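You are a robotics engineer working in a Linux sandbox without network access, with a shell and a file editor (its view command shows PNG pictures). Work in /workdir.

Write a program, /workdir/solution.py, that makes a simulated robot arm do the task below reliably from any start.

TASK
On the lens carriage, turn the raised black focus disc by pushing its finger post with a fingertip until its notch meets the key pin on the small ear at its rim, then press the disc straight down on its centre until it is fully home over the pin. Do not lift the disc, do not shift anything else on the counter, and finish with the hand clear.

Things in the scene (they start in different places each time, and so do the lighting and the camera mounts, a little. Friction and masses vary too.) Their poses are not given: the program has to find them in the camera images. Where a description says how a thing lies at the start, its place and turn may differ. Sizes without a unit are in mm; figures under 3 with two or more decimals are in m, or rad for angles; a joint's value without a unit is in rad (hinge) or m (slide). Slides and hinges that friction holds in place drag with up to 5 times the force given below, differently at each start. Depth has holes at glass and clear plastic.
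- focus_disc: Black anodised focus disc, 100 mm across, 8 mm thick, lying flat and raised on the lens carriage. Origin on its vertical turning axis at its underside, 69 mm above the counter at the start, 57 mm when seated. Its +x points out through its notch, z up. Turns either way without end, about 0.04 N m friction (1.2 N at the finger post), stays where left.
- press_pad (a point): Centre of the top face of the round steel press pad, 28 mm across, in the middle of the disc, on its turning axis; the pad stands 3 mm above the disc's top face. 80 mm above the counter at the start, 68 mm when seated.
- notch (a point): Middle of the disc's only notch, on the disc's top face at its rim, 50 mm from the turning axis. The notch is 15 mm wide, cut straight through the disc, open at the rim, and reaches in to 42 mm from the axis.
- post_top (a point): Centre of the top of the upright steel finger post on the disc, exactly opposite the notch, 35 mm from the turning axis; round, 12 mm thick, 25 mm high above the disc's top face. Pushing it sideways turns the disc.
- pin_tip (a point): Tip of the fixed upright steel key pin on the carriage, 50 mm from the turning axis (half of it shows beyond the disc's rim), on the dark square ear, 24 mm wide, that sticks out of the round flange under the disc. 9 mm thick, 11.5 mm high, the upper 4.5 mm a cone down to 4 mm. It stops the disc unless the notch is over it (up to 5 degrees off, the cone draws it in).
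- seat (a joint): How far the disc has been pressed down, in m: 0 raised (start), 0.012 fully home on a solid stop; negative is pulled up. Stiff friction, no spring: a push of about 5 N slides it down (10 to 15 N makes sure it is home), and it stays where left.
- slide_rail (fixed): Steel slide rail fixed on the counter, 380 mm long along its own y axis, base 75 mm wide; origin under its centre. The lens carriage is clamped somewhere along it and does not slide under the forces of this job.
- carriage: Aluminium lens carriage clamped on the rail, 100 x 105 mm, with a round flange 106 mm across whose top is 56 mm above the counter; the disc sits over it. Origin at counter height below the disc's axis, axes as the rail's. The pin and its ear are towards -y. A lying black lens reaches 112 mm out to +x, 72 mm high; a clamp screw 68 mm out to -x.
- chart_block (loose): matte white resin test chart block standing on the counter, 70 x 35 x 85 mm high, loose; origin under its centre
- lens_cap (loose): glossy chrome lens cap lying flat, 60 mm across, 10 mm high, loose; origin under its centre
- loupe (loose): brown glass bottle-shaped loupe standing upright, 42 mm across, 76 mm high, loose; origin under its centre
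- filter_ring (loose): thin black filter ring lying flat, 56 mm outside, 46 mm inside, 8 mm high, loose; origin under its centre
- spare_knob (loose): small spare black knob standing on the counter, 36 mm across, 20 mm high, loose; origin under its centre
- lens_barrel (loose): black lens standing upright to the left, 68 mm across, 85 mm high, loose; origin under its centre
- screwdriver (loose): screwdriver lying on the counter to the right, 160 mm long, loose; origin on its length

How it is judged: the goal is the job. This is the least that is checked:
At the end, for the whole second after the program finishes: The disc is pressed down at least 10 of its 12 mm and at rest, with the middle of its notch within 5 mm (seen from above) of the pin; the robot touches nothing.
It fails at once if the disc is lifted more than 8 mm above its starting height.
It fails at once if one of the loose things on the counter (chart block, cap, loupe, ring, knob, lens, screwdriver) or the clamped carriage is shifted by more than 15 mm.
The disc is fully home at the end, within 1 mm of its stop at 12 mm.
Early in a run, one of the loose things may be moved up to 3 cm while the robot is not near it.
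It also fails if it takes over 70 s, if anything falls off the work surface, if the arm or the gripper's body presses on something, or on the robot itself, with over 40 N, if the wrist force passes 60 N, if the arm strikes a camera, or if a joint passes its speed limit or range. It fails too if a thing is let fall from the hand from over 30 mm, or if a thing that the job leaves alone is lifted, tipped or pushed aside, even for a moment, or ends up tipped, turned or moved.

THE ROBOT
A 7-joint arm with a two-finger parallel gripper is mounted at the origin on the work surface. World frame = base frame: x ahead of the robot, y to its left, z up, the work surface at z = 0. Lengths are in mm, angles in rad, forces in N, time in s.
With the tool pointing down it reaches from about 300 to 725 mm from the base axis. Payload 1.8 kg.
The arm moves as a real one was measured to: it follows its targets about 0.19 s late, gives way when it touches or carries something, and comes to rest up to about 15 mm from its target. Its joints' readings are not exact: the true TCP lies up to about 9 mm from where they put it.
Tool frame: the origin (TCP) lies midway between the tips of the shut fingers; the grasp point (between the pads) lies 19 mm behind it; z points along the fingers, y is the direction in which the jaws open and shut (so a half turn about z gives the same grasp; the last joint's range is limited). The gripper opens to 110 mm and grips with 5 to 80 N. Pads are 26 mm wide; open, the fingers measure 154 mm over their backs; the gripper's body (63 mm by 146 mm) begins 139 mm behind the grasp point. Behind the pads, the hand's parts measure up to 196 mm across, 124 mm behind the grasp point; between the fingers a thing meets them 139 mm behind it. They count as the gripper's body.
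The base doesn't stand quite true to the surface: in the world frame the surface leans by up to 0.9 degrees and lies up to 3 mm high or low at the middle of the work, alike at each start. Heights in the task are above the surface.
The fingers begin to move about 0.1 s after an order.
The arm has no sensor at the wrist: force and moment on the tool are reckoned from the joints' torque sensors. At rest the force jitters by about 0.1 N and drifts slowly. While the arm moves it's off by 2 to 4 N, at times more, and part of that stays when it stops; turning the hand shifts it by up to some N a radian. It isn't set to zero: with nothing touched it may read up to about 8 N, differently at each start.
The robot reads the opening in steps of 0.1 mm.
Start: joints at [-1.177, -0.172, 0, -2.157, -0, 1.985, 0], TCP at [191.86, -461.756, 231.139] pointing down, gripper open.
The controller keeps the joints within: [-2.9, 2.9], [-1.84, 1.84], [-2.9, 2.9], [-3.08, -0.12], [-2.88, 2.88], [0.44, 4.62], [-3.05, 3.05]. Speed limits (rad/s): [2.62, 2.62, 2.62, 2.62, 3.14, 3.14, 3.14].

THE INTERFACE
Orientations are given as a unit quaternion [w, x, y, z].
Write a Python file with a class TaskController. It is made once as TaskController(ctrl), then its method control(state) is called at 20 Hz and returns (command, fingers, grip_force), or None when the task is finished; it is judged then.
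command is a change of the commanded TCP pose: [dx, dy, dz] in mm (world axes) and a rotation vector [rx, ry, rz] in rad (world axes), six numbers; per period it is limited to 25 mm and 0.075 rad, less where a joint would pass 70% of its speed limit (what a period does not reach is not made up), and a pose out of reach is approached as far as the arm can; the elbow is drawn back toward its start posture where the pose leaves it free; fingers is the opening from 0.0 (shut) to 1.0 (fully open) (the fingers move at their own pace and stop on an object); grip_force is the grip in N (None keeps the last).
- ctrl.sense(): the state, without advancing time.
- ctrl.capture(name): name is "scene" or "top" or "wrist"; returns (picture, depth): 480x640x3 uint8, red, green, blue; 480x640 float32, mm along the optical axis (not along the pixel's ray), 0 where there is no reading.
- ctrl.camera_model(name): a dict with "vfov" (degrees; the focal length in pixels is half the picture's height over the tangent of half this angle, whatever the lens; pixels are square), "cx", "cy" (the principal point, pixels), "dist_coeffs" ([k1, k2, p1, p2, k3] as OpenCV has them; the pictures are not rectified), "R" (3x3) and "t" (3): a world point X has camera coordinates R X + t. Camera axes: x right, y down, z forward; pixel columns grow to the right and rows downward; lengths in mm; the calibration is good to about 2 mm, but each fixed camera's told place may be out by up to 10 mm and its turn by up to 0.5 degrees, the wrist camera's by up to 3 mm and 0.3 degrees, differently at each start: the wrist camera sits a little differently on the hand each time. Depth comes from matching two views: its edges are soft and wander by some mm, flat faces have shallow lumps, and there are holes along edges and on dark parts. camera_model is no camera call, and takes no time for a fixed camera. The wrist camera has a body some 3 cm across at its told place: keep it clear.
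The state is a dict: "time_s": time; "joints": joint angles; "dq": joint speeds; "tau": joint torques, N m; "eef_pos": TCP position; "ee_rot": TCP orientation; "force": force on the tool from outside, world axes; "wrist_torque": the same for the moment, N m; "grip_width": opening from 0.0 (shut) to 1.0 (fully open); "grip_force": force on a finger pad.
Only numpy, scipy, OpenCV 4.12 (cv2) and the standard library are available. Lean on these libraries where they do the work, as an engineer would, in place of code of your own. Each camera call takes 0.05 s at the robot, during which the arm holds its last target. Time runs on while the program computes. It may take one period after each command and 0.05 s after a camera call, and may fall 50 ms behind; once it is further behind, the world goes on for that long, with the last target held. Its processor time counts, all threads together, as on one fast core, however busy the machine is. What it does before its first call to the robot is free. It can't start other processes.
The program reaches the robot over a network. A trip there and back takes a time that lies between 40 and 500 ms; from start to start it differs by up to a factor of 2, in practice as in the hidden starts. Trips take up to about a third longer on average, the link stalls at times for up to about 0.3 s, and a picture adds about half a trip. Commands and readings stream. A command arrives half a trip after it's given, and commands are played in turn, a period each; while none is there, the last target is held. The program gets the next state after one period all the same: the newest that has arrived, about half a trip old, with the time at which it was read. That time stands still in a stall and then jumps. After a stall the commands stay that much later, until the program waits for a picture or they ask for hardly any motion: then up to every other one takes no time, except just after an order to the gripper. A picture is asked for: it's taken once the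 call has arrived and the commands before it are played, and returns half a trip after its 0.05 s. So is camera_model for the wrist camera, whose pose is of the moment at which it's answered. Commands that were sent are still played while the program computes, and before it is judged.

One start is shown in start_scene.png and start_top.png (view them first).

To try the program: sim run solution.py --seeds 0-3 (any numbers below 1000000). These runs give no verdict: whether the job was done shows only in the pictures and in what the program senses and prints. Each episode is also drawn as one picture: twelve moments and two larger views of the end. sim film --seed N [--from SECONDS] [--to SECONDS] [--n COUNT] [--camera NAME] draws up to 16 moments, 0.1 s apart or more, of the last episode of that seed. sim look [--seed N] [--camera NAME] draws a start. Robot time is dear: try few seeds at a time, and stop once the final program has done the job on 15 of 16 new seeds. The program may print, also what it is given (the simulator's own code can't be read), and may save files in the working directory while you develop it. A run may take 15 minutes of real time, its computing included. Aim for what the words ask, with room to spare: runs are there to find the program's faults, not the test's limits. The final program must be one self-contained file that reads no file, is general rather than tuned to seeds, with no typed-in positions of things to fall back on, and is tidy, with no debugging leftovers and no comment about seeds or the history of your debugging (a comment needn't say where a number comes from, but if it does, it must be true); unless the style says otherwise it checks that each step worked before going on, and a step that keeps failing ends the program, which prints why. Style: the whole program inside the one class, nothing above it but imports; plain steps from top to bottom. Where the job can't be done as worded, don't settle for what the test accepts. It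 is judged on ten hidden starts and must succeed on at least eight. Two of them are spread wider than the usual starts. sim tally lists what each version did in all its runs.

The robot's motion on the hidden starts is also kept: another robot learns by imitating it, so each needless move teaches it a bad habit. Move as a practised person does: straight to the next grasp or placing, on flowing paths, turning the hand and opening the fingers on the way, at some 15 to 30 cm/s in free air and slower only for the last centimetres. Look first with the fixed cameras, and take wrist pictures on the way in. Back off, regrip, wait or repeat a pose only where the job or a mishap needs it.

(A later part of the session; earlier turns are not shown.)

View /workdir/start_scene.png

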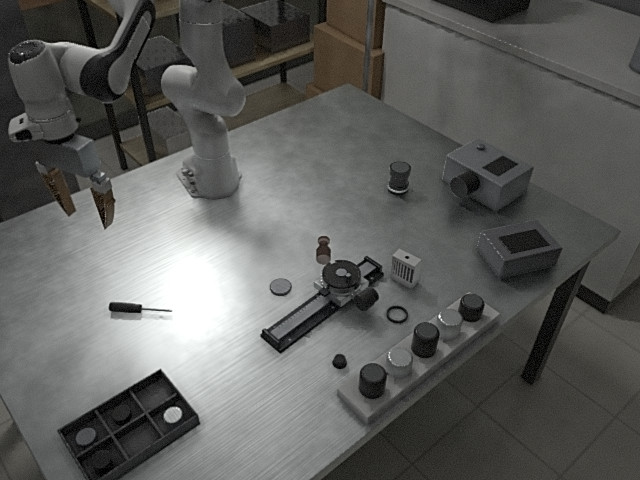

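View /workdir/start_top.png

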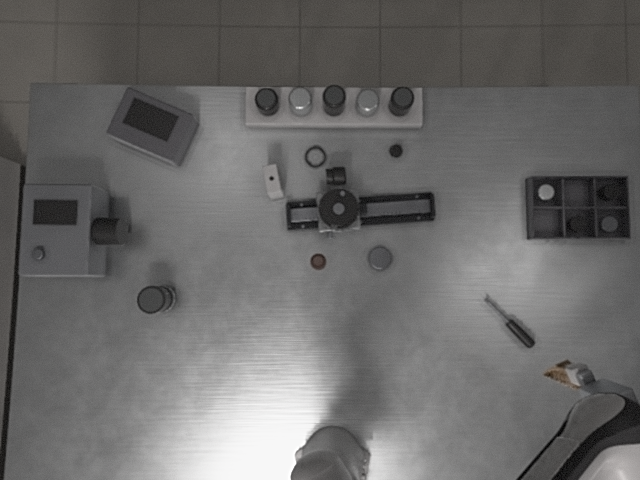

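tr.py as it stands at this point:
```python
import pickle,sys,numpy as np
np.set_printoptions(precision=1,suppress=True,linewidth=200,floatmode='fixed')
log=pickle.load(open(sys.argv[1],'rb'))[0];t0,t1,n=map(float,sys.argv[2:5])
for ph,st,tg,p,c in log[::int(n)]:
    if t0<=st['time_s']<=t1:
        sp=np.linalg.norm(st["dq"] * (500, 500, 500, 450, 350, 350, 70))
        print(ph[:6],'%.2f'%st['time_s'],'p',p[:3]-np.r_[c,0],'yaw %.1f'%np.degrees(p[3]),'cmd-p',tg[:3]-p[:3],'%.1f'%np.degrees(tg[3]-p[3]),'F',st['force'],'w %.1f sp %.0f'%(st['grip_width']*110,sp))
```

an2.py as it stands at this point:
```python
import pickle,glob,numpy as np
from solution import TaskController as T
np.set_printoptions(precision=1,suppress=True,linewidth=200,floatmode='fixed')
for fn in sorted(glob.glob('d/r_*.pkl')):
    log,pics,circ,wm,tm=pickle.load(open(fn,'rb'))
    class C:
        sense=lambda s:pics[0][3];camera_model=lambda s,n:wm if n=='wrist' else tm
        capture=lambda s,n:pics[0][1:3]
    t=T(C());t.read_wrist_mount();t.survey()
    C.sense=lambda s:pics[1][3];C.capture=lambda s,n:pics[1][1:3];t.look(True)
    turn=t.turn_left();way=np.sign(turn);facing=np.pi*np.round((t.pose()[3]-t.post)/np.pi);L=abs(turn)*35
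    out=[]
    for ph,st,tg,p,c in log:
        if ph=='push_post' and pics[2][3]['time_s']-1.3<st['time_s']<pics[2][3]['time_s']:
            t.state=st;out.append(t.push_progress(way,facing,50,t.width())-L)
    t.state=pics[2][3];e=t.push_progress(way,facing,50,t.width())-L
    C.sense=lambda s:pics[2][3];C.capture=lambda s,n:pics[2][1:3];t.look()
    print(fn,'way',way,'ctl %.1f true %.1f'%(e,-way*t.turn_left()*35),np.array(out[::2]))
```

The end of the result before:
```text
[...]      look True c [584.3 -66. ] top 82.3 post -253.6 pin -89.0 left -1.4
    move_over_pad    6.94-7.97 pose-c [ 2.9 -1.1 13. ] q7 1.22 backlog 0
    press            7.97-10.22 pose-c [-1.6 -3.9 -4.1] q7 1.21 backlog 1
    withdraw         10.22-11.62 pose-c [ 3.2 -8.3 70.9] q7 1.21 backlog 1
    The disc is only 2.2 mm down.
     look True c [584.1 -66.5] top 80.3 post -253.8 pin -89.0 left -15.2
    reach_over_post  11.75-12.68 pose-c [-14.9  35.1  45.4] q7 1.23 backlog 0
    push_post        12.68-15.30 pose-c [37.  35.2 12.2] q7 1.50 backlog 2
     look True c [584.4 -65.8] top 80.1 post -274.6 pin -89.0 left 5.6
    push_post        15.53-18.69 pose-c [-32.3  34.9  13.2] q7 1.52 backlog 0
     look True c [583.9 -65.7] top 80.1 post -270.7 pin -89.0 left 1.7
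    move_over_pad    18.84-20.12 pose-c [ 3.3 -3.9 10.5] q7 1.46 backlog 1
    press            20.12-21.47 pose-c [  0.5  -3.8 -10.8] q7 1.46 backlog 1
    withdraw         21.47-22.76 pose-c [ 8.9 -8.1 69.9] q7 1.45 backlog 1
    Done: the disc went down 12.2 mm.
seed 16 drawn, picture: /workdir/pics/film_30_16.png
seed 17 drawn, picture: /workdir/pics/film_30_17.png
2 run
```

```bash
cd /workdir; python3 tr.py d/r_609*.pkl 12.4 18.8 3
```

View /workdir/pics/film_30_16.png

```text
push_p 12.59 p [-17.6  32.7 125.6] yaw -70.2 cmd-p [ 6.5  1.3 -4.4] -0.9 F [0.9 0.0 2.2] w 109.9 sp 4
push_p 12.82 p [-17.5  32.5 125.6] yaw -70.2 cmd-p [  8.2   1.9 -13.9] -0.8 F [ 0.7 -0.1  1.8] w 109.9 sp 1
push_p 12.97 p [-17.0  32.6 125.5] yaw -70.2 cmd-p [ 11.6   2.9 -25.2] -0.6 F [0.7 0.3 2.2] w 81.0 sp 16
push_p 13.12 p [-14.0  33.1 120.4] yaw -70.2 cmd-p [ 15.8   4.7 -27.5] -0.6 F [ 1.3 -0.4  3.3] w 76.2 sp 83
push_p 13.28 p [-10.2  33.8 107.0] yaw -70.2 cmd-p [ 21.5   7.3 -14.8] -0.6 F [ 1.9 -0.8  3.4] w 76.0 sp 117
push_p 13.42 p [-6.1 34.4 94.8] yaw -70.2 cmd-p [24.6  9.1 -2.6] -0.6 F [ 2.8 -0.5  2.8] w 76.0 sp 130
push_p 13.57 p [ 3.1 36.3 90.1] yaw -70.1 cmd-p [22.6  3.9  2.1] -9.5 F [ 1.5 -1.5  3.4] w 76.0 sp 143
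push_p 13.71 p [14.4 39.3 90.8] yaw -70.3 cmd-p [14.4 -0.8  1.8] -13.9 F [ 0.5 -0.9  1.8] w 76.0 sp 121
push_p 13.87 p [22.1 37.3 91.0] yaw -76.0 cmd-p [6.7 1.8 1.7] -8.5 F [-2.2  0.2  2.1] w 76.0 sp 119
push_p 14.03 p [22.5 33.6 90.4] yaw -81.2 cmd-p [7.8 5.8 2.6] -4.4 F [-2.8 -0.8  3.9] w 76.1 sp 47
push_p 14.17 p [22.4 32.8 90.3] yaw -82.9 cmd-p [9.8 7.6 3.1] -2.7 F [-3.3 -0.2  3.8] w 76.1 sp 23
push_p 14.32 p [22.4 32.2 90.3] yaw -84.0 cmd-p [11.8  9.2  3.5] -1.6 F [-3.6 -1.0  3.1] w 76.1 sp 21
push_p 14.46 p [22.5 32.3 90.2] yaw -84.4 cmd-p [13.7 10.1  3.9] -1.2 F [-4.6 -1.6  2.5] w 76.1 sp 28
push_p 14.62 p [23.0 32.5 90.1] yaw -84.5 cmd-p [15.0 10.8  4.3] -1.1 F [-5.2 -2.1  2.7] w 76.1 sp 32
push_p 14.77 p [24.4 33.1 90.1] yaw -84.5 cmd-p [14.9 11.1  4.8] -1.1 F [-5.6 -2.7  2.5] w 76.1 sp 36
push_p 14.92 p [26.4 33.9 90.1] yaw -84.5 cmd-p [13.6 11.0  5.1] -1.1 F [-4.8 -3.0  3.3] w 76.1 sp 34
push_p 15.07 p [32.3 36.1 92.0] yaw -84.6 cmd-p [6.6 9.2 3.4] -1.0 F [-0.6 -1.9  1.2] w 76.0 sp 65
push_p 15.21 p [34.7 37.5 91.8] yaw -84.6 cmd-p [2.7 7.8 3.7] -1.0 F [-3.1 -3.4  2.8] w 76.0 sp 8
push_p 15.62 p [34.6 36.9 91.6] yaw -84.6 cmd-p [0.5 6.2 3.2] -1.9 F [-3.0 -3.5  2.7] w 76.0 sp 1
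push_p 15.77 p [34.7 36.7 91.7] yaw -84.7 cmd-p [-4.9  2.9  2.0] -3.8 F [-3.0 -2.8  2.6] w 76.0 sp 6
push_p 15.93 p [33.5 35.1 91.8] yaw -85.8 cmd-p [-11.9   1.0   0.6] -4.7 F [ 0.3 -1.4  1.9] w 76.0 sp 30
push_p 16.07 p [30.0 33.8 91.9] yaw -87.6 cmd-p [-18.6   0.9   0.0] -3.9 F [ 0.8 -0.6  1.2] w 76.0 sp 75
push_p 16.22 p [23.4 31.4 90.7] yaw -89.3 cmd-p [-22.5   3.6   1.1] -2.2 F [2.4 0.4 2.5] w 76.0 sp 135
push_p 16.36 p [14.7 30.2 89.6] yaw -90.1 cmd-p [-24.3   5.1   2.3] -1.4 F [ 2.0 -0.7  1.6] w 76.0 sp 162
push_p 16.52 p [ 3.6 31.0 89.4] yaw -90.4 cmd-p [-23.7   4.7   2.6] -1.1 F [ 0.4 -0.3  1.5] w 76.0 sp 170
push_p 16.67 p [-7.2 32.0 89.8] yaw -90.5 cmd-p [-19.5   4.5   2.7] -1.0 F [ 1.1 -0.2  1.2] w 76.0 sp 169
push_p 16.82 p [-18.3  32.5  90.2] yaw -90.5 cmd-p [-11.2   4.6   2.5] -0.9 F [ 0.9 -0.8  3.3] w 76.0 sp 144
push_p 16.98 p [-26.1  32.8  91.1] yaw -90.6 cmd-p [-4.0  4.8  1.9] -0.9 F [ 0.2 -0.5  1.9] w 76.0 sp 91
push_p 17.11 p [-29.8  33.0  92.0] yaw -90.6 cmd-p [-0.4  5.0  1.0] -0.9 F [1.0 0.6 0.9] w 76.0 sp 44
push_p 17.27 p [-31.4  33.2  92.5] yaw -90.6 cmd-p [0.8 5.2 0.4] -0.9 F [ 0.7 -0.1  1.7] w 76.0 sp 9
push_p 17.43 p [-31.4  33.4  92.4] yaw -90.6 cmd-p [0.1 5.3 0.4] -0.8 F [1.0 0.1 1.8] w 76.0 sp 3
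push_p 17.57 p [-31.5  33.8  92.2] yaw -90.6 cmd-p [-0.8  4.6  0.6] 0.4 F [ 1.1 -0.1  2.0] w 76.0 sp 6
push_p 17.73 p [-31.7  34.2  92.0] yaw -90.6 cmd-p [-1.6  3.6  0.7] 1.8 F [ 1.3 -0.2  1.7] w 76.0 sp 11
push_p 17.87 p [-31.9  34.2  92.0] yaw -90.4 cmd-p [-2.3  3.0  0.6] 3.0 F [ 1.7 -0.5  1.7] w 76.0 sp 15
push_p 18.02 p [-32.2  34.2  92.1] yaw -89.4 cmd-p [-2.9  2.4  0.6] 3.2 F [ 1.9 -1.6  1.8] w 76.0 sp 16
push_p 18.17 p [-32.5  33.5  92.0] yaw -88.2 cmd-p [-3.1  2.7  0.6] 2.6 F [ 1.7 -0.6  3.1] w 76.0 sp 17
push_p 18.32 p [-33.0  32.6  92.1] yaw -87.0 cmd-p [-3.2  3.7  0.5] 1.4 F [ 2.4 -1.2  1.7] w 76.0 sp 14
push_p 18.47 p [-33.5  32.5  92.0] yaw -86.5 cmd-p [-2.9  3.9  0.5] 0.9 F [ 2.2 -0.5  1.5] w 76.0 sp 9
push_p 18.62 p [-34.1  32.4  92.0] yaw -86.4 cmd-p [-2.6  4.1  0.5] 0.8 F [ 2.0 -0.6  2.2] w 76.0 sp 6
```

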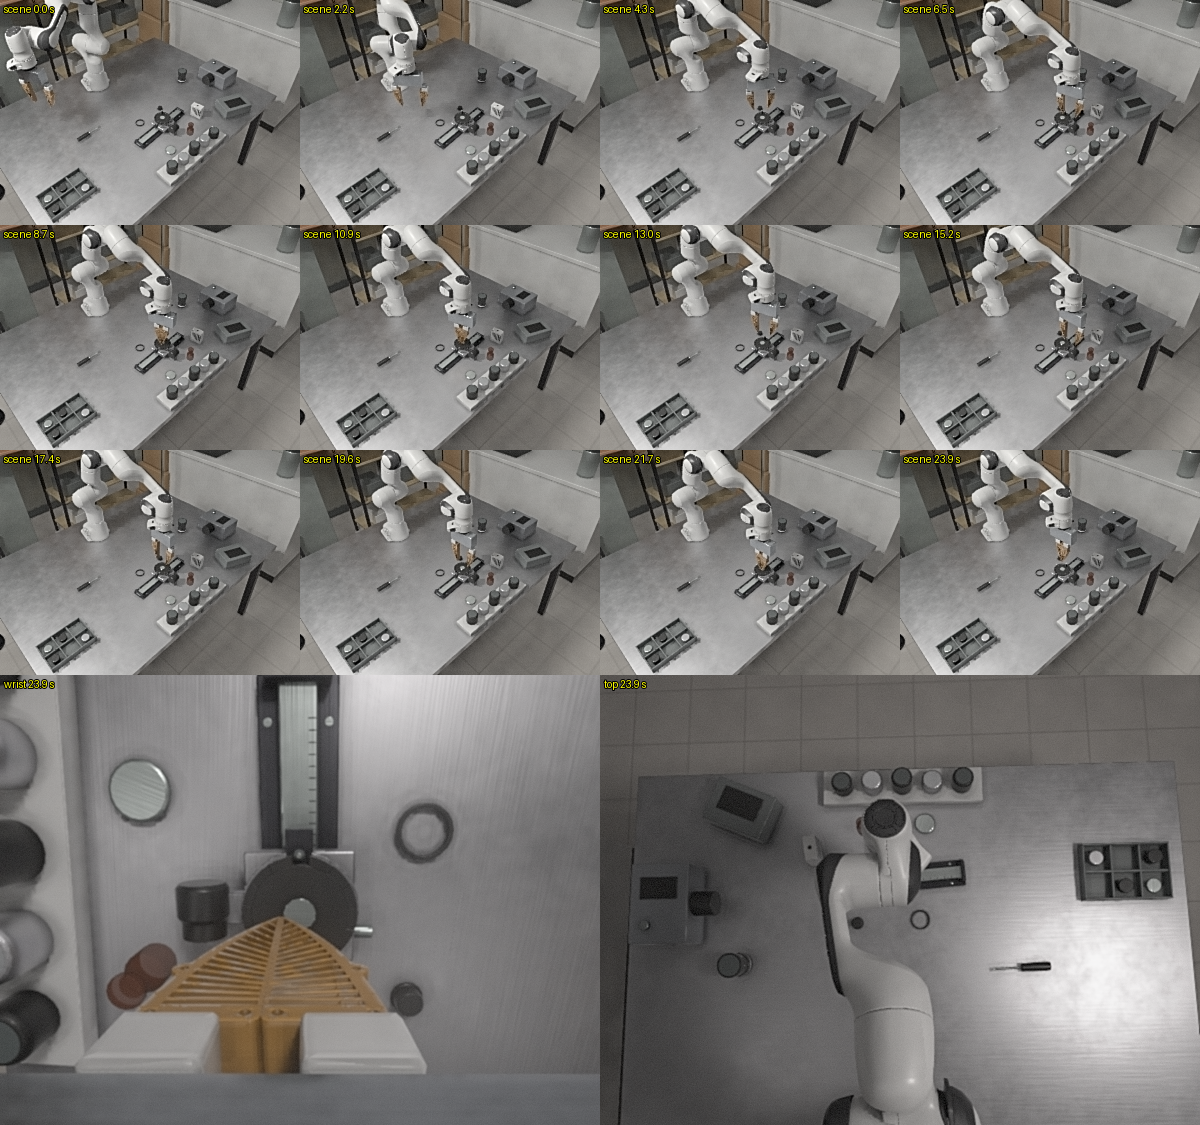

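```bash
cd /workdir; sed -n 1,300p solution.py; awk 'length>110' solution.py
```

```text
import cv2
import numpy as np
from scipy.ndimage import gaussian_filter1d
from scipy.spatial.transform import Rotation


class TaskController:
    """Turns the focus disc by its post until the notch is over the pin, then presses it home.

    Lengths are in mm, angles in rad. The hand always points down, so a pose is [x, y, z, yaw].
    The job is the generator job(): every yield is the pose commanded for one period.
    """

    DT = 0.05

    # The disc and the rail.
    DISC_RADIUS, DISC_TOP = 50.0, 77.0
    PAD_RADIUS, PAD_HEIGHT = 14.0, 3.0
    POST_ARM, POST_RADIUS, POST_HEIGHT = 35.0, 6.0, 25.0
    SEAT_TRAVEL = 12.0
    PIN_ENTERED = 6.0       # this far down, the pin's cone is inside the notch
    RAIL_STEPS = ((37.5, 12.0), (17.0, 26.0))   # half width and height of the base and the slide

    # The robot.
    FULL_OPENING = 110.0
    FINGER_FRONT = 12.4     # tool x of the fingers' sides that face the wrist camera
    TOUCH = 5.5             # from a finger's nominal inner face to the axis of a post it pushes
    GRIP = 40.0
    DELAY, SETTLE = 0.10, 0.27      # s; readings follow a command after a delay, then settle on it
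    LAG = DELAY + SETTLE
    PLAY = (4.5, 1.5)       # how far friction leaves the hand behind, along and across the reach
    PLAY_RISE = 0.4         # the hand rides up by this share of the play along the reach
    YAW_RANGE = 2.7         # the last joint is kept within this

    # The plan; heights are of the fingertips over the raised disc's top face.
    OPENING = 76.0
    LOOK_HEIGHT, PUSH_HEIGHT, CLEAR_HEIGHT = 45.0, 13.0, 70.0
    ALIGNED = np.radians(3.0)
    MAX_PRESS = 35.0
    TRIES = 3

    class Failure(Exception):
        """A step did not work; the text says why."""

    def __init__(self, ctrl):
        self.ctrl = ctrl
        self.state = ctrl.sense()
        self.stale = 0          # periods since the last new reading
        self.backlog = 0        # periods by which a stall may have put the commands back
        self.speed = 0.0        # of the TCP, as read
        self.target = self.pose()       # where the hand should be
        self.command = self.pose()      # the target plus the allowance for friction
        self.play = np.zeros(2)
        self.opening = self.FULL_OPENING
        self.rays = {}
        self.wrist = self.mount_turn = self.mount_place = None      # the wrist camera, on the hand
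        self.centre = self.top = self.raised_top = None     # the disc's axis and the height of its face
        self.post = self.pin = None                         # their directions from the axis
        self.steps = self.job()

    def control(self, state):
        self.take_reading(state)
        try:
            target = next(self.steps)
        except StopIteration:
            return None
        except self.Failure as why:
            print("Stopped:", why)
            return None

        # Lead the hand by the joints' friction, the way it is going.
        azimuth = np.arctan2(target[1], target[0])
        axes = self.unit(azimuth + np.array([0.0, np.pi / 2]))
        self.play += 2.0 * (target - self.target)[:2] @ axes
        self.play = np.clip(self.play, np.negative(self.PLAY), self.PLAY)
        self.target = target
        step = target + np.r_[axes @ self.play, -self.PLAY_RISE * self.play[0], 0.0] - self.command
        step[:3] *= 24.0 / max(24.0, np.linalg.norm(step[:3]))
        step[3] = np.clip(step[3], -0.074, 0.074)
        self.command += step
        return np.r_[step[:3], 0.0, 0.0, step[3]], self.opening / self.FULL_OPENING, self.GRIP

    def take_reading(self, state):
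        elapsed = state["time_s"] - self.state["time_s"]
        if elapsed > 0.0:
            self.speed = np.linalg.norm(state["eef_pos"] - self.state["eef_pos"]) / elapsed
        self.stale = 0 if elapsed > 0.0 else self.stale + 1
        self.backlog = max(self.backlog, self.stale)
        self.state = state

    # ------------------------------------------------------------------ the job

    def job(self):
        self.read_wrist_mount()
        self.survey()
        drop = 0.0
        for _ in range(self.TRIES):
            if drop < self.PIN_ENTERED:
                yield from self.reach_over_post()
                yield from self.align_notch()
            yield from self.move_over_pad()
            yield from self.press()
            yield from self.withdraw()
            drop = self.measure_drop()
            if drop > self.SEAT_TRAVEL - 1.5:
                print(f"Done: the disc went down {drop:.1f} mm.")
                return
            print(f"The disc is only {drop:.1f} mm down.")
        raise self.Failure("the disc does not go home")

    def survey(self):
        """Finds the disc, its post and the pin's direction roughly, with the top camera."""
        model = self.ctrl.camera_model("top")
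        for _ in range(self.TRIES):
            _, depth = self.ctrl.capture("top")
            points = (self.camera_points("top", model, depth) - model["t"]) @ model["R"]
            reach = np.hypot(points[:, 0], points[:, 1])
            points = points[(points[:, 0] > 200) & (reach < 800) & (abs(points[:, 1]) < 500)]
            counter = self.fit_plane(points[::7], (15.0, 8.0, 5.0))
            xy, height = points[:, :2], self.height_over(counter, points)
            centre, fit = self.find_disc(xy, height - self.DISC_TOP, cell=3.0, tolerance=9.0)
            xy = xy - centre
            post = self.find_post(xy, height - self.DISC_TOP)
            rail = self.find_rail(xy, height, 0.0, np.pi / 2, np.radians(1.0))
            radius = np.linalg.norm(xy, axis=1)
            lens = xy[(radius > 70) & (radius < 110) & (height > 50)]
            lens = lens[abs(lens @ self.unit(rail)) < 25]
            if fit > 0.5 and post is not None and len(lens) > 20:
                # The lens lies along the rail's +x, the pin along its -y.
                lens_on_left = np.median(lens @ self.unit(rail + np.pi / 2)) > 0
                self.pin = rail if lens_on_left else rail + np.pi
                self.centre, self.post, self.top = centre, post, self.DISC_TOP
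                return
        raise self.Failure("the top camera shows no disc on a carriage")

    def reach_over_post(self):
        """Brings the open hand over the post, its jaws along the rim, and looks closely."""
        self.opening = self.FULL_OPENING
        for _ in range(self.TRIES):
            place = self.centre + self.POST_ARM * self.unit(self.post)
            yield from self.travel(np.r_[place, self.top + self.LOOK_HEIGHT, self.choose_yaw()], speed=290.0)
            yield from self.come_to_rest()
            if self.look(calibrate=True):
                return
        raise self.Failure("the wrist camera does not find the pad and the post")

    def align_notch(self):
        """Pushes the post until the wrist camera shows the notch over the pin."""
        for _ in range(self.TRIES + 1):
            if abs(self.turn_left()) < self.ALIGNED:
                return
            yield from self.push_post()
            if not any(self.look() for _ in range(self.TRIES)):
                yield from self.withdraw()
                raise self.Failure("the pad and the post are out of sight after the push")
        if abs(self.turn_left()) >= self.ALIGNED:
            yield from self.withdraw()
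            raise self.Failure(f"the notch stays {np.degrees(self.turn_left()):.0f} deg off the pin")

    def push_post(self):
        """Sweeps one finger in behind the post and round with it, the hand turning along.

        Progress is counted in mm of the post's path, from the touch. The command runs on until
        the progress that is read, plus that still under way, is the whole turn.
        """
        turn = self.turn_left()
        way, length = np.sign(turn), abs(turn) * self.POST_ARM
        start = self.pose()
        facing = np.pi * np.round((start[3] - self.post) / np.pi)
        first = self.push_progress(way, facing, 0.0, self.OPENING)
        first = min(first, -20.0 if start[2] > self.top + self.POST_HEIGHT else 0.0)
        self.opening = self.OPENING
        lead = self.target - self.push_pose(way, facing, first)
        sent, followed, speed, trim = [first], first, 0.0, np.zeros(2)
        for tick in range(int(12.0 / self.DT)):
            reached = self.push_progress(way, facing, sent[-1], self.width())
            if reached > length - min(1.2, length / 4) and self.speed < 6.0 and not self.stale:
                return
            if sent[-1] - reached > 50.0:
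                break
            late = round(self.DELAY / self.DT) + self.backlog
            followed += (sent[max(tick - late, 0)] - followed) * self.DT / self.SETTLE
            left = length - reached - (sent[-1] - followed)
            cruise = np.interp(sent[-1], (-15.0, 0.0), (70.0, 40.0))
            speed = np.clip(4.0 * left, -10.0 * (sent[-1] > length), min(cruise, speed + 6.0))
            sent.append(sent[-1] + speed * self.DT)

            # Keep the post in the middle of the finger's face, and the fingertip at its height.
            fade = 1.0 - self.ease((tick + 1) * self.DT / 0.6)
            if tick * self.DT > 0.6 + self.LAG and not self.stale:
                hand = self.pose()
                post = self.centre + self.POST_ARM * self.unit(self.post + way * max(reached, 0) / self.POST_ARM)
                miss = self.unit(hand[3] - facing) @ (post - hand[:2]), self.top + self.PUSH_HEIGHT - hand[2]
                trim = np.clip(trim + 1.2 * self.DT * np.array(miss), -8.0, 8.0)

            # Past the end of the arc the command only leans on, to make up for the arm's give.
            pose = self.push_pose(way, facing, min(sent[-1], length)) + fade * lead
            radial = pose[3] - facing
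            lean = way * max(sent[-1] - length, 0.0) * self.unit(radial + np.pi / 2)
            yield pose + np.r_[lean + trim[0] * self.unit(radial), trim[1], 0.0]
        yield from self.withdraw()
        raise self.Failure("the disc does not turn")

    def move_over_pad(self):
        """Backs off the post and swings in to the disc's middle, shutting the fingers."""
        outward = self.unit(self.post)
        goal = np.r_[self.centre, self.top + self.PUSH_HEIGHT, self.target[3]]
        via = goal.copy()
        via[:2] += 0.6 * outward * (outward @ (self.target[:2] - self.centre))
        via[2] = max(self.target[2], goal[2] + 5.0)
        for pose in self.travel(goal, speed=110.0, via=via):
            if outward @ (self.pose()[:2] - self.centre) < 24.0:
                self.opening = 0.0
            yield pose
        for tick in range(int(4.0 / self.DT)):
            miss = self.centre - self.pose()[:2]
            if -outward @ miss < 24.0:
                self.opening = 0.0
            if self.width() < 30.0 and np.linalg.norm(miss) < 7.5:
                return
            settled = tick * self.DT >= self.LAG and not self.stale
            yield self.target + np.r_[1.0 * self.DT * miss * settled, 0.0, 0.0]
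        yield from self.withdraw()
        raise self.Failure("the shut fingers do not get over the pad")

    def press(self):
        """Presses down until the disc has slid and the force rises against the stop."""
        pad = self.raised_top + self.PAD_HEIGHT
        unloaded = self.state["force"][2]
        self.play = np.array([max(self.play[0], 0.0), 0.0])     # going down, only an outward lead is needed
        drag = 0.0
        for _ in range(int(8.0 / self.DT)):
            height, force = self.pose()[2], self.state["force"][2] - unloaded
            limit = self.MAX_PRESS
            if pad - height < self.SEAT_TRAVEL - 3.0:
                drag = max(drag, force)
            else:
                limit = np.clip(drag + 7.0, 15.0, self.MAX_PRESS)
            if force > limit or height - self.target[2] > 80.0:
                return
            speed = 0.0 if self.stale else np.interp(limit - force, (3.0, 15.0), (18.0, 40.0))
            yield self.target - (0.0, 0.0, speed * self.DT, 0.0)

    def withdraw(self):
        """Lifts the hand straight up, clear of the post."""
        self.play = np.zeros(2)
        goal = np.r_[self.pose()[:2], self.top + self.CLEAR_HEIGHT, self.target[3]]
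        yield from self.travel(goal, speed=240.0)
        yield from self.come_to_rest()

    # ------------------------------------------------------------------ geometry of the push

    def turn_left(self):
        """The shorter turn that brings the notch, which is opposite the post, to the pin."""
        return self.wrap(self.pin + np.pi - self.post)

    def choose_yaw(self):
        """Of the yaws that set a finger's face across the post's path, the nearest one that
        leaves the last joint room for the whole turn."""
        middle, turn = np.arctan2(self.centre[1], self.centre[0]), self.turn_left()
        yaws = self.post + np.pi * np.arange(-3, 4)
        excess = np.maximum(abs(yaws - middle), abs(yaws + turn - middle)) - self.YAW_RANGE
        cost = abs(yaws - self.pose()[3]) + 100.0 * np.maximum(excess, 0.0)
        return self.limit_yaw(yaws[cost.argmin()])

    def limit_yaw(self, yaw):
        middle = np.arctan2(self.centre[1], self.centre[0])
        return np.clip(yaw, middle - self.YAW_RANGE, middle + self.YAW_RANGE)

    def push_pose(self, way, facing, progress):
        """The pose with the trailing finger's inner face on the post, or that far short of it."""
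        angle = self.post + way * max(progress, 0.0) / self.POST_ARM
        yaw = self.limit_yaw(angle + facing)
        ahead = way * self.unit(yaw - facing + np.pi / 2)
        offset = self.OPENING / 2 - self.TOUCH + min(progress, 0.0)
        place = self.centre + self.POST_ARM * self.unit(angle) + offset * ahead
        return np.r_[place, self.top + self.PUSH_HEIGHT, yaw]

    def push_progress(self, way, facing, near, opening):
        """The progress that the hand's read pose amounts to; negative short of the post."""
        pose = self.pose()
        radial = pose[3] - facing
        ahead = way * self.unit(radial + np.pi / 2)
        lead = ahead @ (pose[:2] - self.centre) - (opening / 2 - self.TOUCH)
        gap = ahead @ self.unit(self.post) * self.POST_ARM - lead
        if near < self.POST_ARM and gap > 0.0:
            return -gap
        turned = way * (radial - self.post) + np.arcsin(np.clip(lead / self.POST_ARM, -1.0, 1.0))
        return turned * self.POST_ARM

    # ------------------------------------------------------------------ motion

    def pose(self):
        """The pose that is read; the joints tell which whole turn the yaw is in."""
        x_axis, joints = self.tool_rotation()[:, 0], self.state["joints"]
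        rough = joints[0] + joints[2] - joints[6]
        yaw = rough + self.wrap(np.arctan2(x_axis[1], x_axis[0]) - rough)
        return np.r_[self.state["eef_pos"], yaw]

    def tool_rotation(self):
                post = self.centre + self.POST_ARM * self.unit(self.post + way * max(reached, 0) / self.POST_ARM)
        level = near[(np.linalg.norm(near[:, :2] - self.centre, axis=1) < 35) & (near[:, 2] < self.top + 20), 2]
```

```bash
cd /workdir; python3 - <<'E'
s=open('solution.py').read()
def R(a,b):
    global s
    assert s.count(a)==1,a
    s=s.replace(a,b)
R('''                hand = self.pose()
                post = self.centre + self.POST_ARM * self.unit(self.post + way * max(reached, 0) / self.POST_ARM)
''','''                hand, angle = self.pose(), self.post + way * max(reached, 0.0) / self.POST_ARM
                post = self.centre + self.POST_ARM * self.unit(angle)
''')
R('''        level = near[(np.linalg.norm(near[:, :2] - self.centre, axis=1) < 35) & (near[:, 2] < self.top + 20), 2]
''','''        middle = np.linalg.norm(near[:, :2] - self.centre, axis=1) < 35
        level = near[middle & (near[:, 2] < self.top + 20), 2]
''')
R('''self.post) / np.pi)
        first = self.push''','''self.post) / np.pi)     # half turns from the post to the yaw

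        # Coming from above, the finger goes down well behind the post.
        first = self.push''')
open('solution.py','w').write(s)
E
sim run solution.py --seeds 100-107 | grep -v printed:
```

```text
seed 100: ran (13.19 s, 0.31 s of it while the program computed)
  peaks (forces smoothed over 0.04 s; joint_speed as a share of its limit): {'wrist_N': 18.89, 'joint_speed': 0.38}
    Done: the disc went down 11.3 mm.
seed 101: ran (11.84 s, 0.31 s of it while the program computed)
  peaks (forces smoothed over 0.04 s; joint_speed as a share of its limit): {'wrist_N': 19.09, 'joint_speed': 0.38}
    Done: the disc went down 12.2 mm.
seed 102: ran (16.65 s, 0.37 s of it while the program computed)
  peaks (forces smoothed over 0.04 s; joint_speed as a share of its limit): {'wrist_N': 19.8, 'joint_speed': 0.39}
    Done: the disc went down 11.9 mm.
seed 103: ran (11.2 s, 0.32 s of it while the program computed)
  peaks (forces smoothed over 0.04 s; joint_speed as a share of its limit): {'wrist_N': 20.24, 'joint_speed': 0.36}
    Done: the disc went down 12.6 mm.
seed 104: ran (11.81 s, 0.28 s of it while the program computed)
  peaks (forces smoothed over 0.04 s; joint_speed as a share of its limit): {'wrist_N': 19.79, 'joint_speed': 0.37}
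    Done: the disc went down 11.6 mm.
seed 105: ran (11.78 s, 0.23 s of it while the program computed)
  peaks (forces smoothed over 0.04 s; joint_speed as a share of its limit): {'wrist_N': 19.25, 'joint_speed': 0.38}
    Done: the disc went down 12.6 mm.
seed 106: ran (11.62 s, 0.17 s of it while the program computed)
  peaks (forces smoothed over 0.04 s; joint_speed as a share of its limit): {'wrist_N': 18.03, 'joint_speed': 0.37}
    Done: the disc went down 12.2 mm.
seed 107: ran (11.15 s, 0.28 s of it while the program computed)
  peaks (forces smoothed over 0.04 s; joint_speed as a share of its limit): {'wrist_N': 18.97, 'joint_speed': 0.36}
    Done: the disc went down 12.5 mm.
seed 100 drawn, picture: /workdir/pics/film_38_100.png
seed 101 drawn, picture: /workdir/pics/film_38_101.png
seed 102 drawn, picture: /workdir/pics/film_38_102.png
seed 103 drawn, picture: /workdir/pics/film_38_103.png
seed 104 drawn, picture: /workdir/pics/film_38_104.png
seed 105 drawn, picture: /workdir/pics/film_38_105.png
seed 106 drawn, picture: /workdir/pics/film_38_106.png
seed 107 drawn, picture: /workdir/pics/film_38_107.png
8 run
```

```bash
cd /workdir; sim film --seed 102 --from 3.5 --to 14 --n 16 --camera wrist
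```

```text
picture: /workdir/pics/part_0_102.png
```

View /workdir/pics/part_0_102.png

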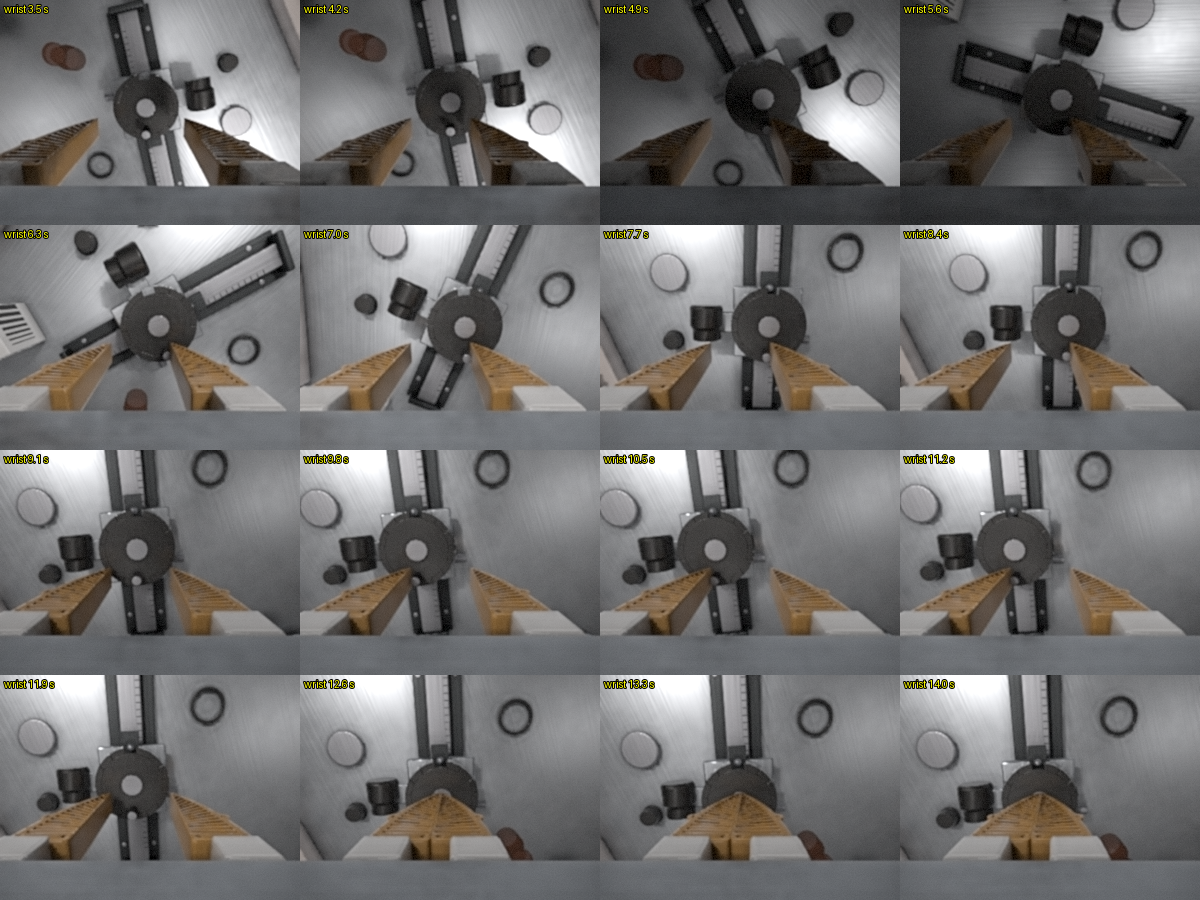

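```bash
cd /workdir; rm d/r_*; cat solution.py wrap.txt > dev.py; sim run dev.py --seeds 102; python3 an2.py; python3 tr.py d/r_*.pkl 6.3 8.4 2
```

```text
seed 102: ran (17.06 s, 0.41 s of it while the program computed)
  peaks (forces smoothed over 0.04 s; joint_speed as a share of its limit): {'wrist_N': 19.3, 'joint_speed': 0.39}
  printed:
      fit 0.82 second 0.25
    survey c [576.5  95.5] top 77.0 post -118.5 pin 253.0 left -168.5
    mount [ 1.25 -0.01  0.  ]
     look True c [575.   83.1] top 75.7 post -117.2 pin 252.8 left -170.0
         fit 0.76 r14 d[-0.5  0.8] tool[17.5  6.8 41. ] r6 d[ 0.8 -0.2] tool[-16.7   7.5  18. ] w 109.9 yaw 60 tilt [ 0.75 -1.63]
    reach_over_post  0.00-3.54 pose-c [-13.9 -13.5  43.9] q7 -0.91 backlog 0
    push_post        3.54-7.56 pose-c [42.7 23.2 12.7] q7 1.98 backlog 4
     look True c [573.9  84.5] top 75.9 post -290.7 pin 252.6 left 3.3
         fit 0.69 r14 d[-0.5 -0.5] tool[32.4 36.6  9.3] r6 d[-0.5  0. ] tool[ -2.6  33.  -12.1] w 76.0 yaw -105 tilt [ 0.5  -1.13]
    push_post        7.87-11.35 pose-c [-19.6  44.7  12.7] q7 2.14 backlog 0
     look True c [573.9  85.3] top 76.4 post -287.8 pin 252.8 left 0.6
         fit 0.72 r14 d[-0.5  0. ] tool[ 34.7 -33.7   8.9] r6 d[ 0.8 -0.2] tool[ -0.5 -31.8 -12.7] w 76.0 yaw -110 tilt [ 0.57 -1.08]
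    move_over_pad    11.47-12.87 pose-c [ 0.6 -0.4 14. ] q7 2.05 backlog 3
    press            12.87-14.21 pose-c [-1.8  0.9 -8.5] q7 2.05 backlog 3
    withdraw         14.21-15.62 pose-c [ 1.4  6.1 71.9] q7 2.05 backlog 3
    Done: the disc went down 11.9 mm.
seed 102 drawn, picture: /workdir/pics/film_39_102.png
1 run
d/r_576_95.pkl way -1.0 ctl 1.3 true 2.0 [-28.8 -23.0 -18.9 -14.2  -9.7  -5.6  -1.9   0.4   1.4]
push_p 6.30 p [-9.0 42.0 86.8] yaw -42.4 cmd-p [27.6  1.3  5.1] -27.2 F [-2.4 -1.7  0.4] w 76.0 sp 172
push_p 6.41 p [-4.3 41.9 86.7] yaw -49.6 cmd-p [27.7 -1.2  5.5] -26.6 F [-1.9 -1.6 -0.6] w 76.0 sp 168
push_p 6.48 p [-0.9 41.9 86.6] yaw -54.5 cmd-p [28.9 -4.2  5.8] -28.2 F [-2.3 -1.1 -0.1] w 76.0 sp 165
push_p 6.48 p [-0.9 41.9 86.6] yaw -54.5 cmd-p [33.0 -7.6  5.8] -34.8 F [-2.3 -1.1 -0.1] w 76.0 sp 165
push_p 6.48 p [-0.9 41.9 86.6] yaw -54.5 cmd-p [ 36.7 -11.5   5.8] -41.3 F [-2.3 -1.1 -0.1] w 76.0 sp 165
push_p 6.80 p [16.3 40.1 87.0] yaw -74.2 cmd-p [ 22.4 -13.4   5.5] -27.5 F [ 0.1  0.1 -1.5] w 76.0 sp 115
push_p 6.91 p [22.1 38.5 87.6] yaw -78.3 cmd-p [ 17.8 -13.5   5.1] -26.0 F [-0.5 -0.4 -1.1] w 76.0 sp 107
push_p 7.00 p [26.3 36.2 87.9] yaw -83.1 cmd-p [ 14.2 -11.8   4.9] -22.4 F [-0.7  0.0 -1.6] w 76.0 sp 122
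push_p 7.11 p [31.1 32.5 88.2] yaw -89.6 cmd-p [ 9.6 -7.9  4.7] -16.0 F [0.3 0.4 0.4] w 76.0 sp 127
push_p 7.21 p [35.2 28.9 88.3] yaw -95.6 cmd-p [ 5.6 -4.0  4.7] -10.1 F [ 1.0 -0.2 -0.5] w 76.0 sp 108
push_p 7.31 p [38.7 26.0 88.4] yaw -99.9 cmd-p [ 2.1 -0.8  4.6] -5.7 F [3.3 1.0 0.7] w 76.0 sp 70
push_p 7.40 p [41.0 24.3 88.4] yaw -102.4 cmd-p [-0.1  1.2  4.6] -3.3 F [ 0.7  0.1 -0.9] w 76.0 sp 40
push_p 7.50 p [42.4 23.4 88.4] yaw -103.7 cmd-p [-1.4  2.4  4.6] -1.9 F [ 2.1 -1.2 -0.4] w 76.0 sp 19
push_p 8.01 p [43.6 21.9 88.6] yaw -104.8 cmd-p [-2.4  2.6  4.2] -1.2 F [ 1.8 -2.5 -0.7] w 76.0 sp 2
push_p 8.11 p [43.6 21.9 88.5] yaw -104.8 cmd-p [-4.1  2.7  3.5] -2.2 F [ 1.8 -2.6 -0.6] w 76.0 sp 2
push_p 8.20 p [43.6 21.9 88.5] yaw -105.0 cmd-p [-6.9  3.1  2.5] -3.2 F [ 1.6 -2.4 -0.5] w 76.0 sp 5
push_p 8.31 p [43.5 21.9 88.5] yaw -105.6 cmd-p [-10.7   3.9   1.5] -3.8 F [ 1.8 -2.5  0.0] w 76.0 sp 9
```

```bash
cd /workdir; sim run solution.py --seeds 108-115 | grep -v -e printed: -e drawn; sim tally; python3 - <<'E'
import cv2,glob,numpy as np
t=[]
for s in range(100,116):
    f=[x for x in sorted(glob.glob(f'pics/film_*_{s}.png'))][0]
    im=cv2.imread(f);t.append(im[675+60:675+360,100:480])
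cv2.imwrite('a.png',np.vstack([np.hstack(t[i:i+4]) for i in range(0,16,4)]))
t=[]
for s in range(100,116):
    im=cv2.imread(sorted(glob.glob(f'pics/film_*_{s}.png'))[0])
    t.append(cv2.resize(np.hstack([im[60:200,100:250],im[510:650,1000:1150]]),None,fx=1.4,fy=1.4,interpolation=cv2.INTER_CUBIC))
cv2.imwrite('b.png',np.vstack([np.hstack(t[i:i+4]) for i in range(0,16,4)]))
E
```

View /workdir/a.png

View /workdir/b.png

```text
seed 108: ran (10.82 s, 0.29 s of it while the program computed)
  peaks (forces smoothed over 0.04 s; joint_speed as a share of its limit): {'wrist_N': 18.74, 'joint_speed': 0.36}
    Done: the disc went down 12.4 mm.
seed 109: ran (12.74 s, 0.28 s of it while the program computed)
  peaks (forces smoothed over 0.04 s; joint_speed as a share of its limit): {'wrist_N': 20.91, 'joint_speed': 0.37}
    Done: the disc went down 12.0 mm.
seed 110: ran (11.42 s, 0.28 s of it while the program computed)
  peaks (forces smoothed over 0.04 s; joint_speed as a share of its limit): {'wrist_N': 19.25, 'joint_speed': 0.41}
    Done: the disc went down 12.2 mm.
seed 111: ran (11.21 s, 0.26 s of it while the program computed)
  peaks (forces smoothed over 0.04 s; joint_speed as a share of its limit): {'wrist_N': 19.65, 'joint_speed': 0.36}
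    Done: the disc went down 12.3 mm.
seed 112: ran (12.37 s, 0.18 s of it while the program computed)
  peaks (forces smoothed over 0.04 s; joint_speed as a share of its limit): {'wrist_N': 20.35, 'joint_speed': 0.4}
    Done: the disc went down 11.8 mm.
seed 113: ran (10.17 s, 0.22 s of it while the program computed)
  peaks (forces smoothed over 0.04 s; joint_speed as a share of its limit): {'wrist_N': 19.01, 'joint_speed': 0.43}
    Done: the disc went down 12.5 mm.
seed 114: ran (11.49 s, 0.25 s of it while the program computed)
  peaks (forces smoothed over 0.04 s; joint_speed as a share of its limit): {'wrist_N': 20.82, 'joint_speed': 0.39}
    Done: the disc went down 11.4 mm.
seed 115: ran (11.14 s, 0.28 s of it while the program computed)
  peaks (forces smoothed over 0.04 s; joint_speed as a share of its limit): {'wrist_N': 17.43, 'joint_speed': 0.36}
    Done: the disc went down 12.8 mm.
8 run
version 1, p0.py: 4 runs, on seeds 0-3; peak wrist force 0 N, highest fall 0 mm, largest shift of a thing to be left alone 0 mm
version 2, p1.py: 3 runs, on seeds 0-2; peak wrist force 1 N, highest fall 0 mm, largest shift of a thing to be left alone 0 mm
version 3, dev.py: 3 runs, on seeds 0-2; peak wrist force 22 N, highest fall 0 mm, largest shift of a thing to be left alone 0 mm
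version 4, dev.py: 4 runs, on seeds 1-4; peak wrist force 40 N, highest fall 0 mm, largest shift of a thing to be left alone 0 mm
version 5, dev.py: 8 runs, on seeds 5-12; peak wrist force 20 N, highest fall 0 mm, largest shift of a thing to be left alone 0 mm
version 6, dev.py: 6 runs, on seeds 7-8,11,13-15; peak wrist force 22 N, highest fall 0 mm, largest shift of a thing to be left alone 0 mm
version 7, dev.py: 2 runs, on seeds 16-17; peak wrist force 38 N, highest fall 0 mm, largest shift of a thing to be left alone 0 mm
version 8, solution.py as it stands: 16 runs, on seeds 100-115; peak wrist force 21 N, highest fall 0 mm, largest shift of a thing to be left alone 0 mm
version 9, dev.py: 1 runs, on seeds 102; peak wrist force 19 N, highest fall 0 mm, largest shift of a thing to be left alone 0 mm
```

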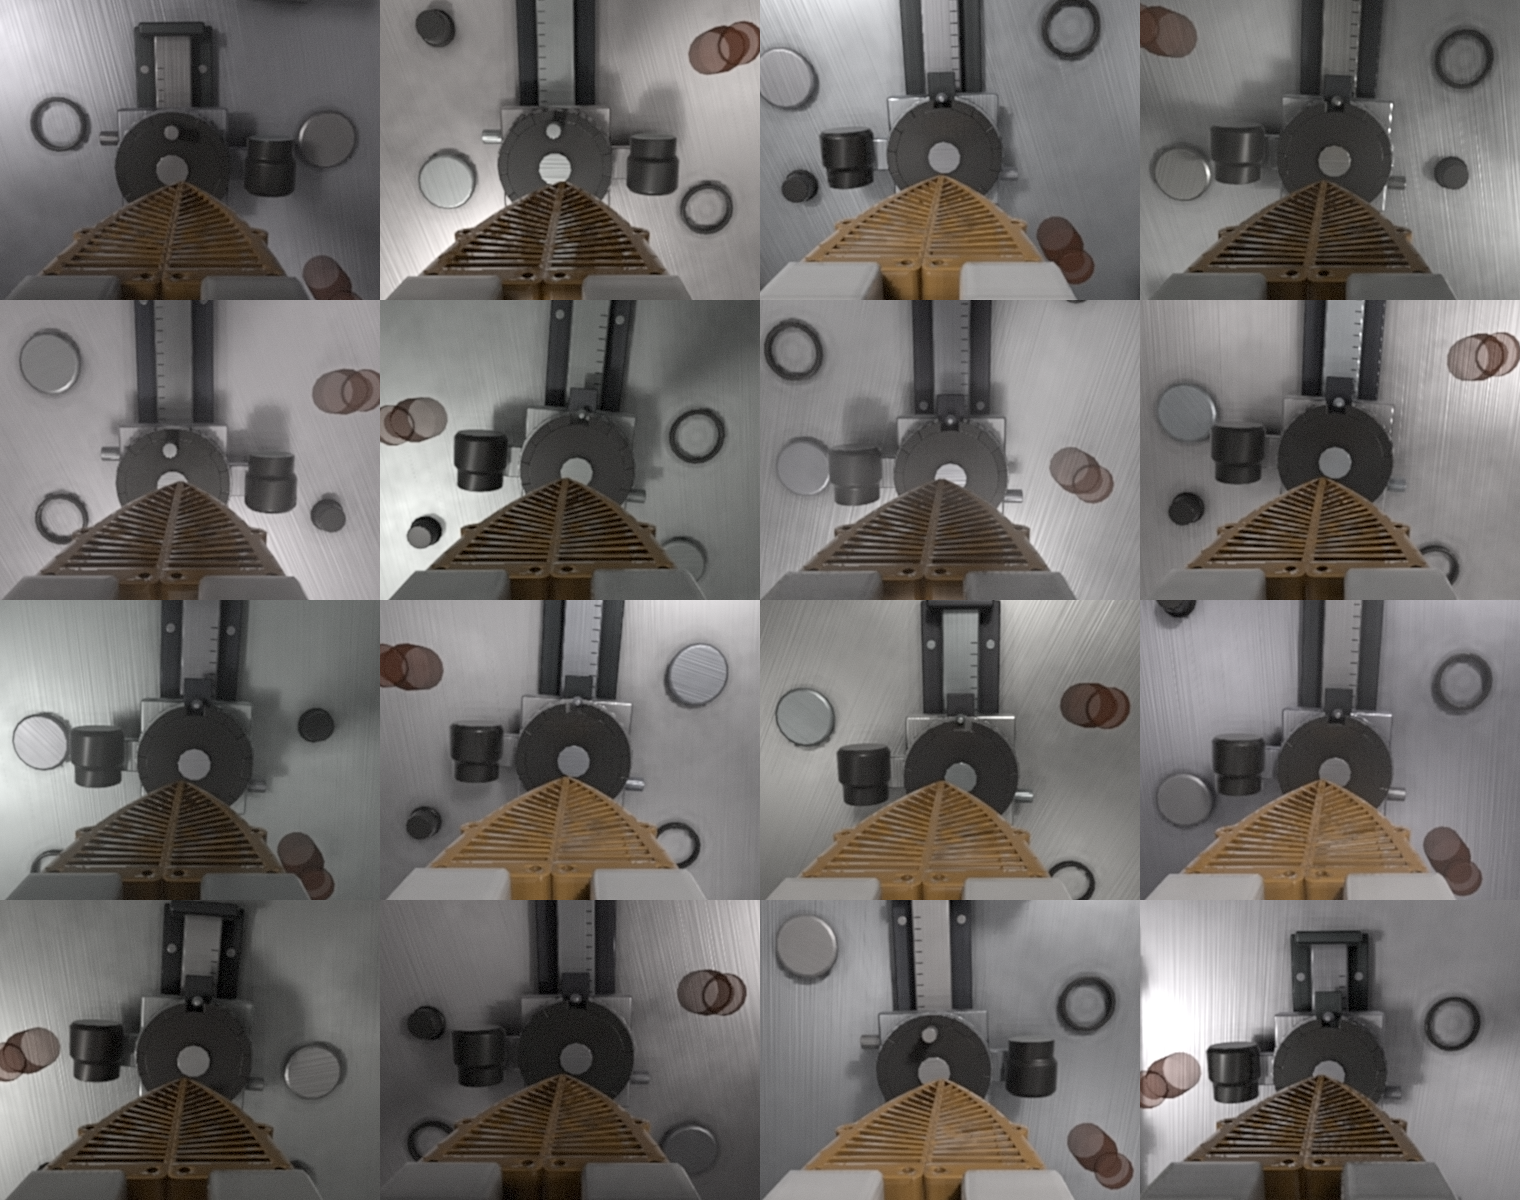

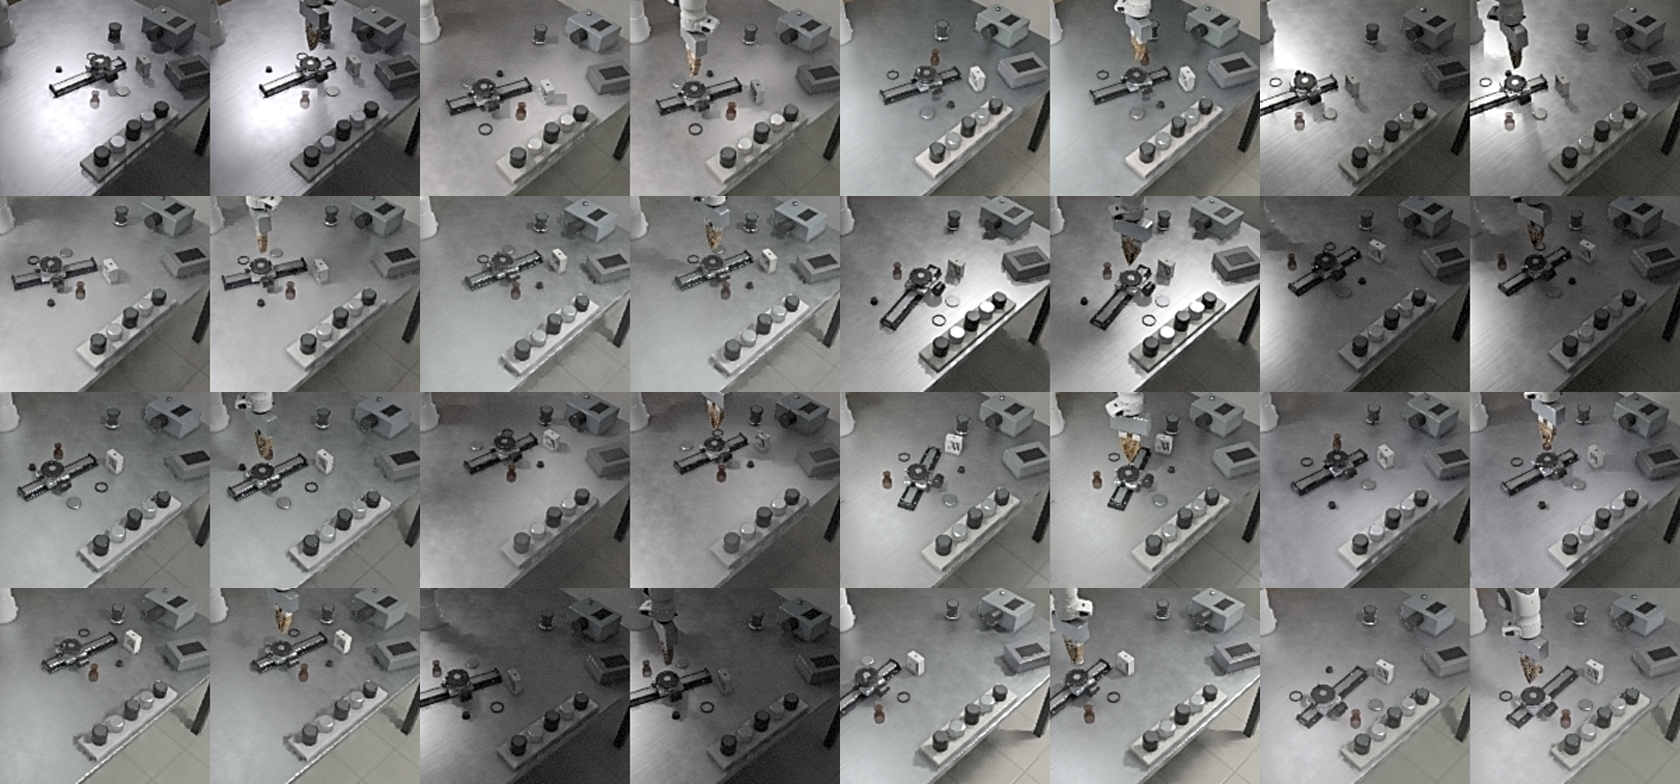

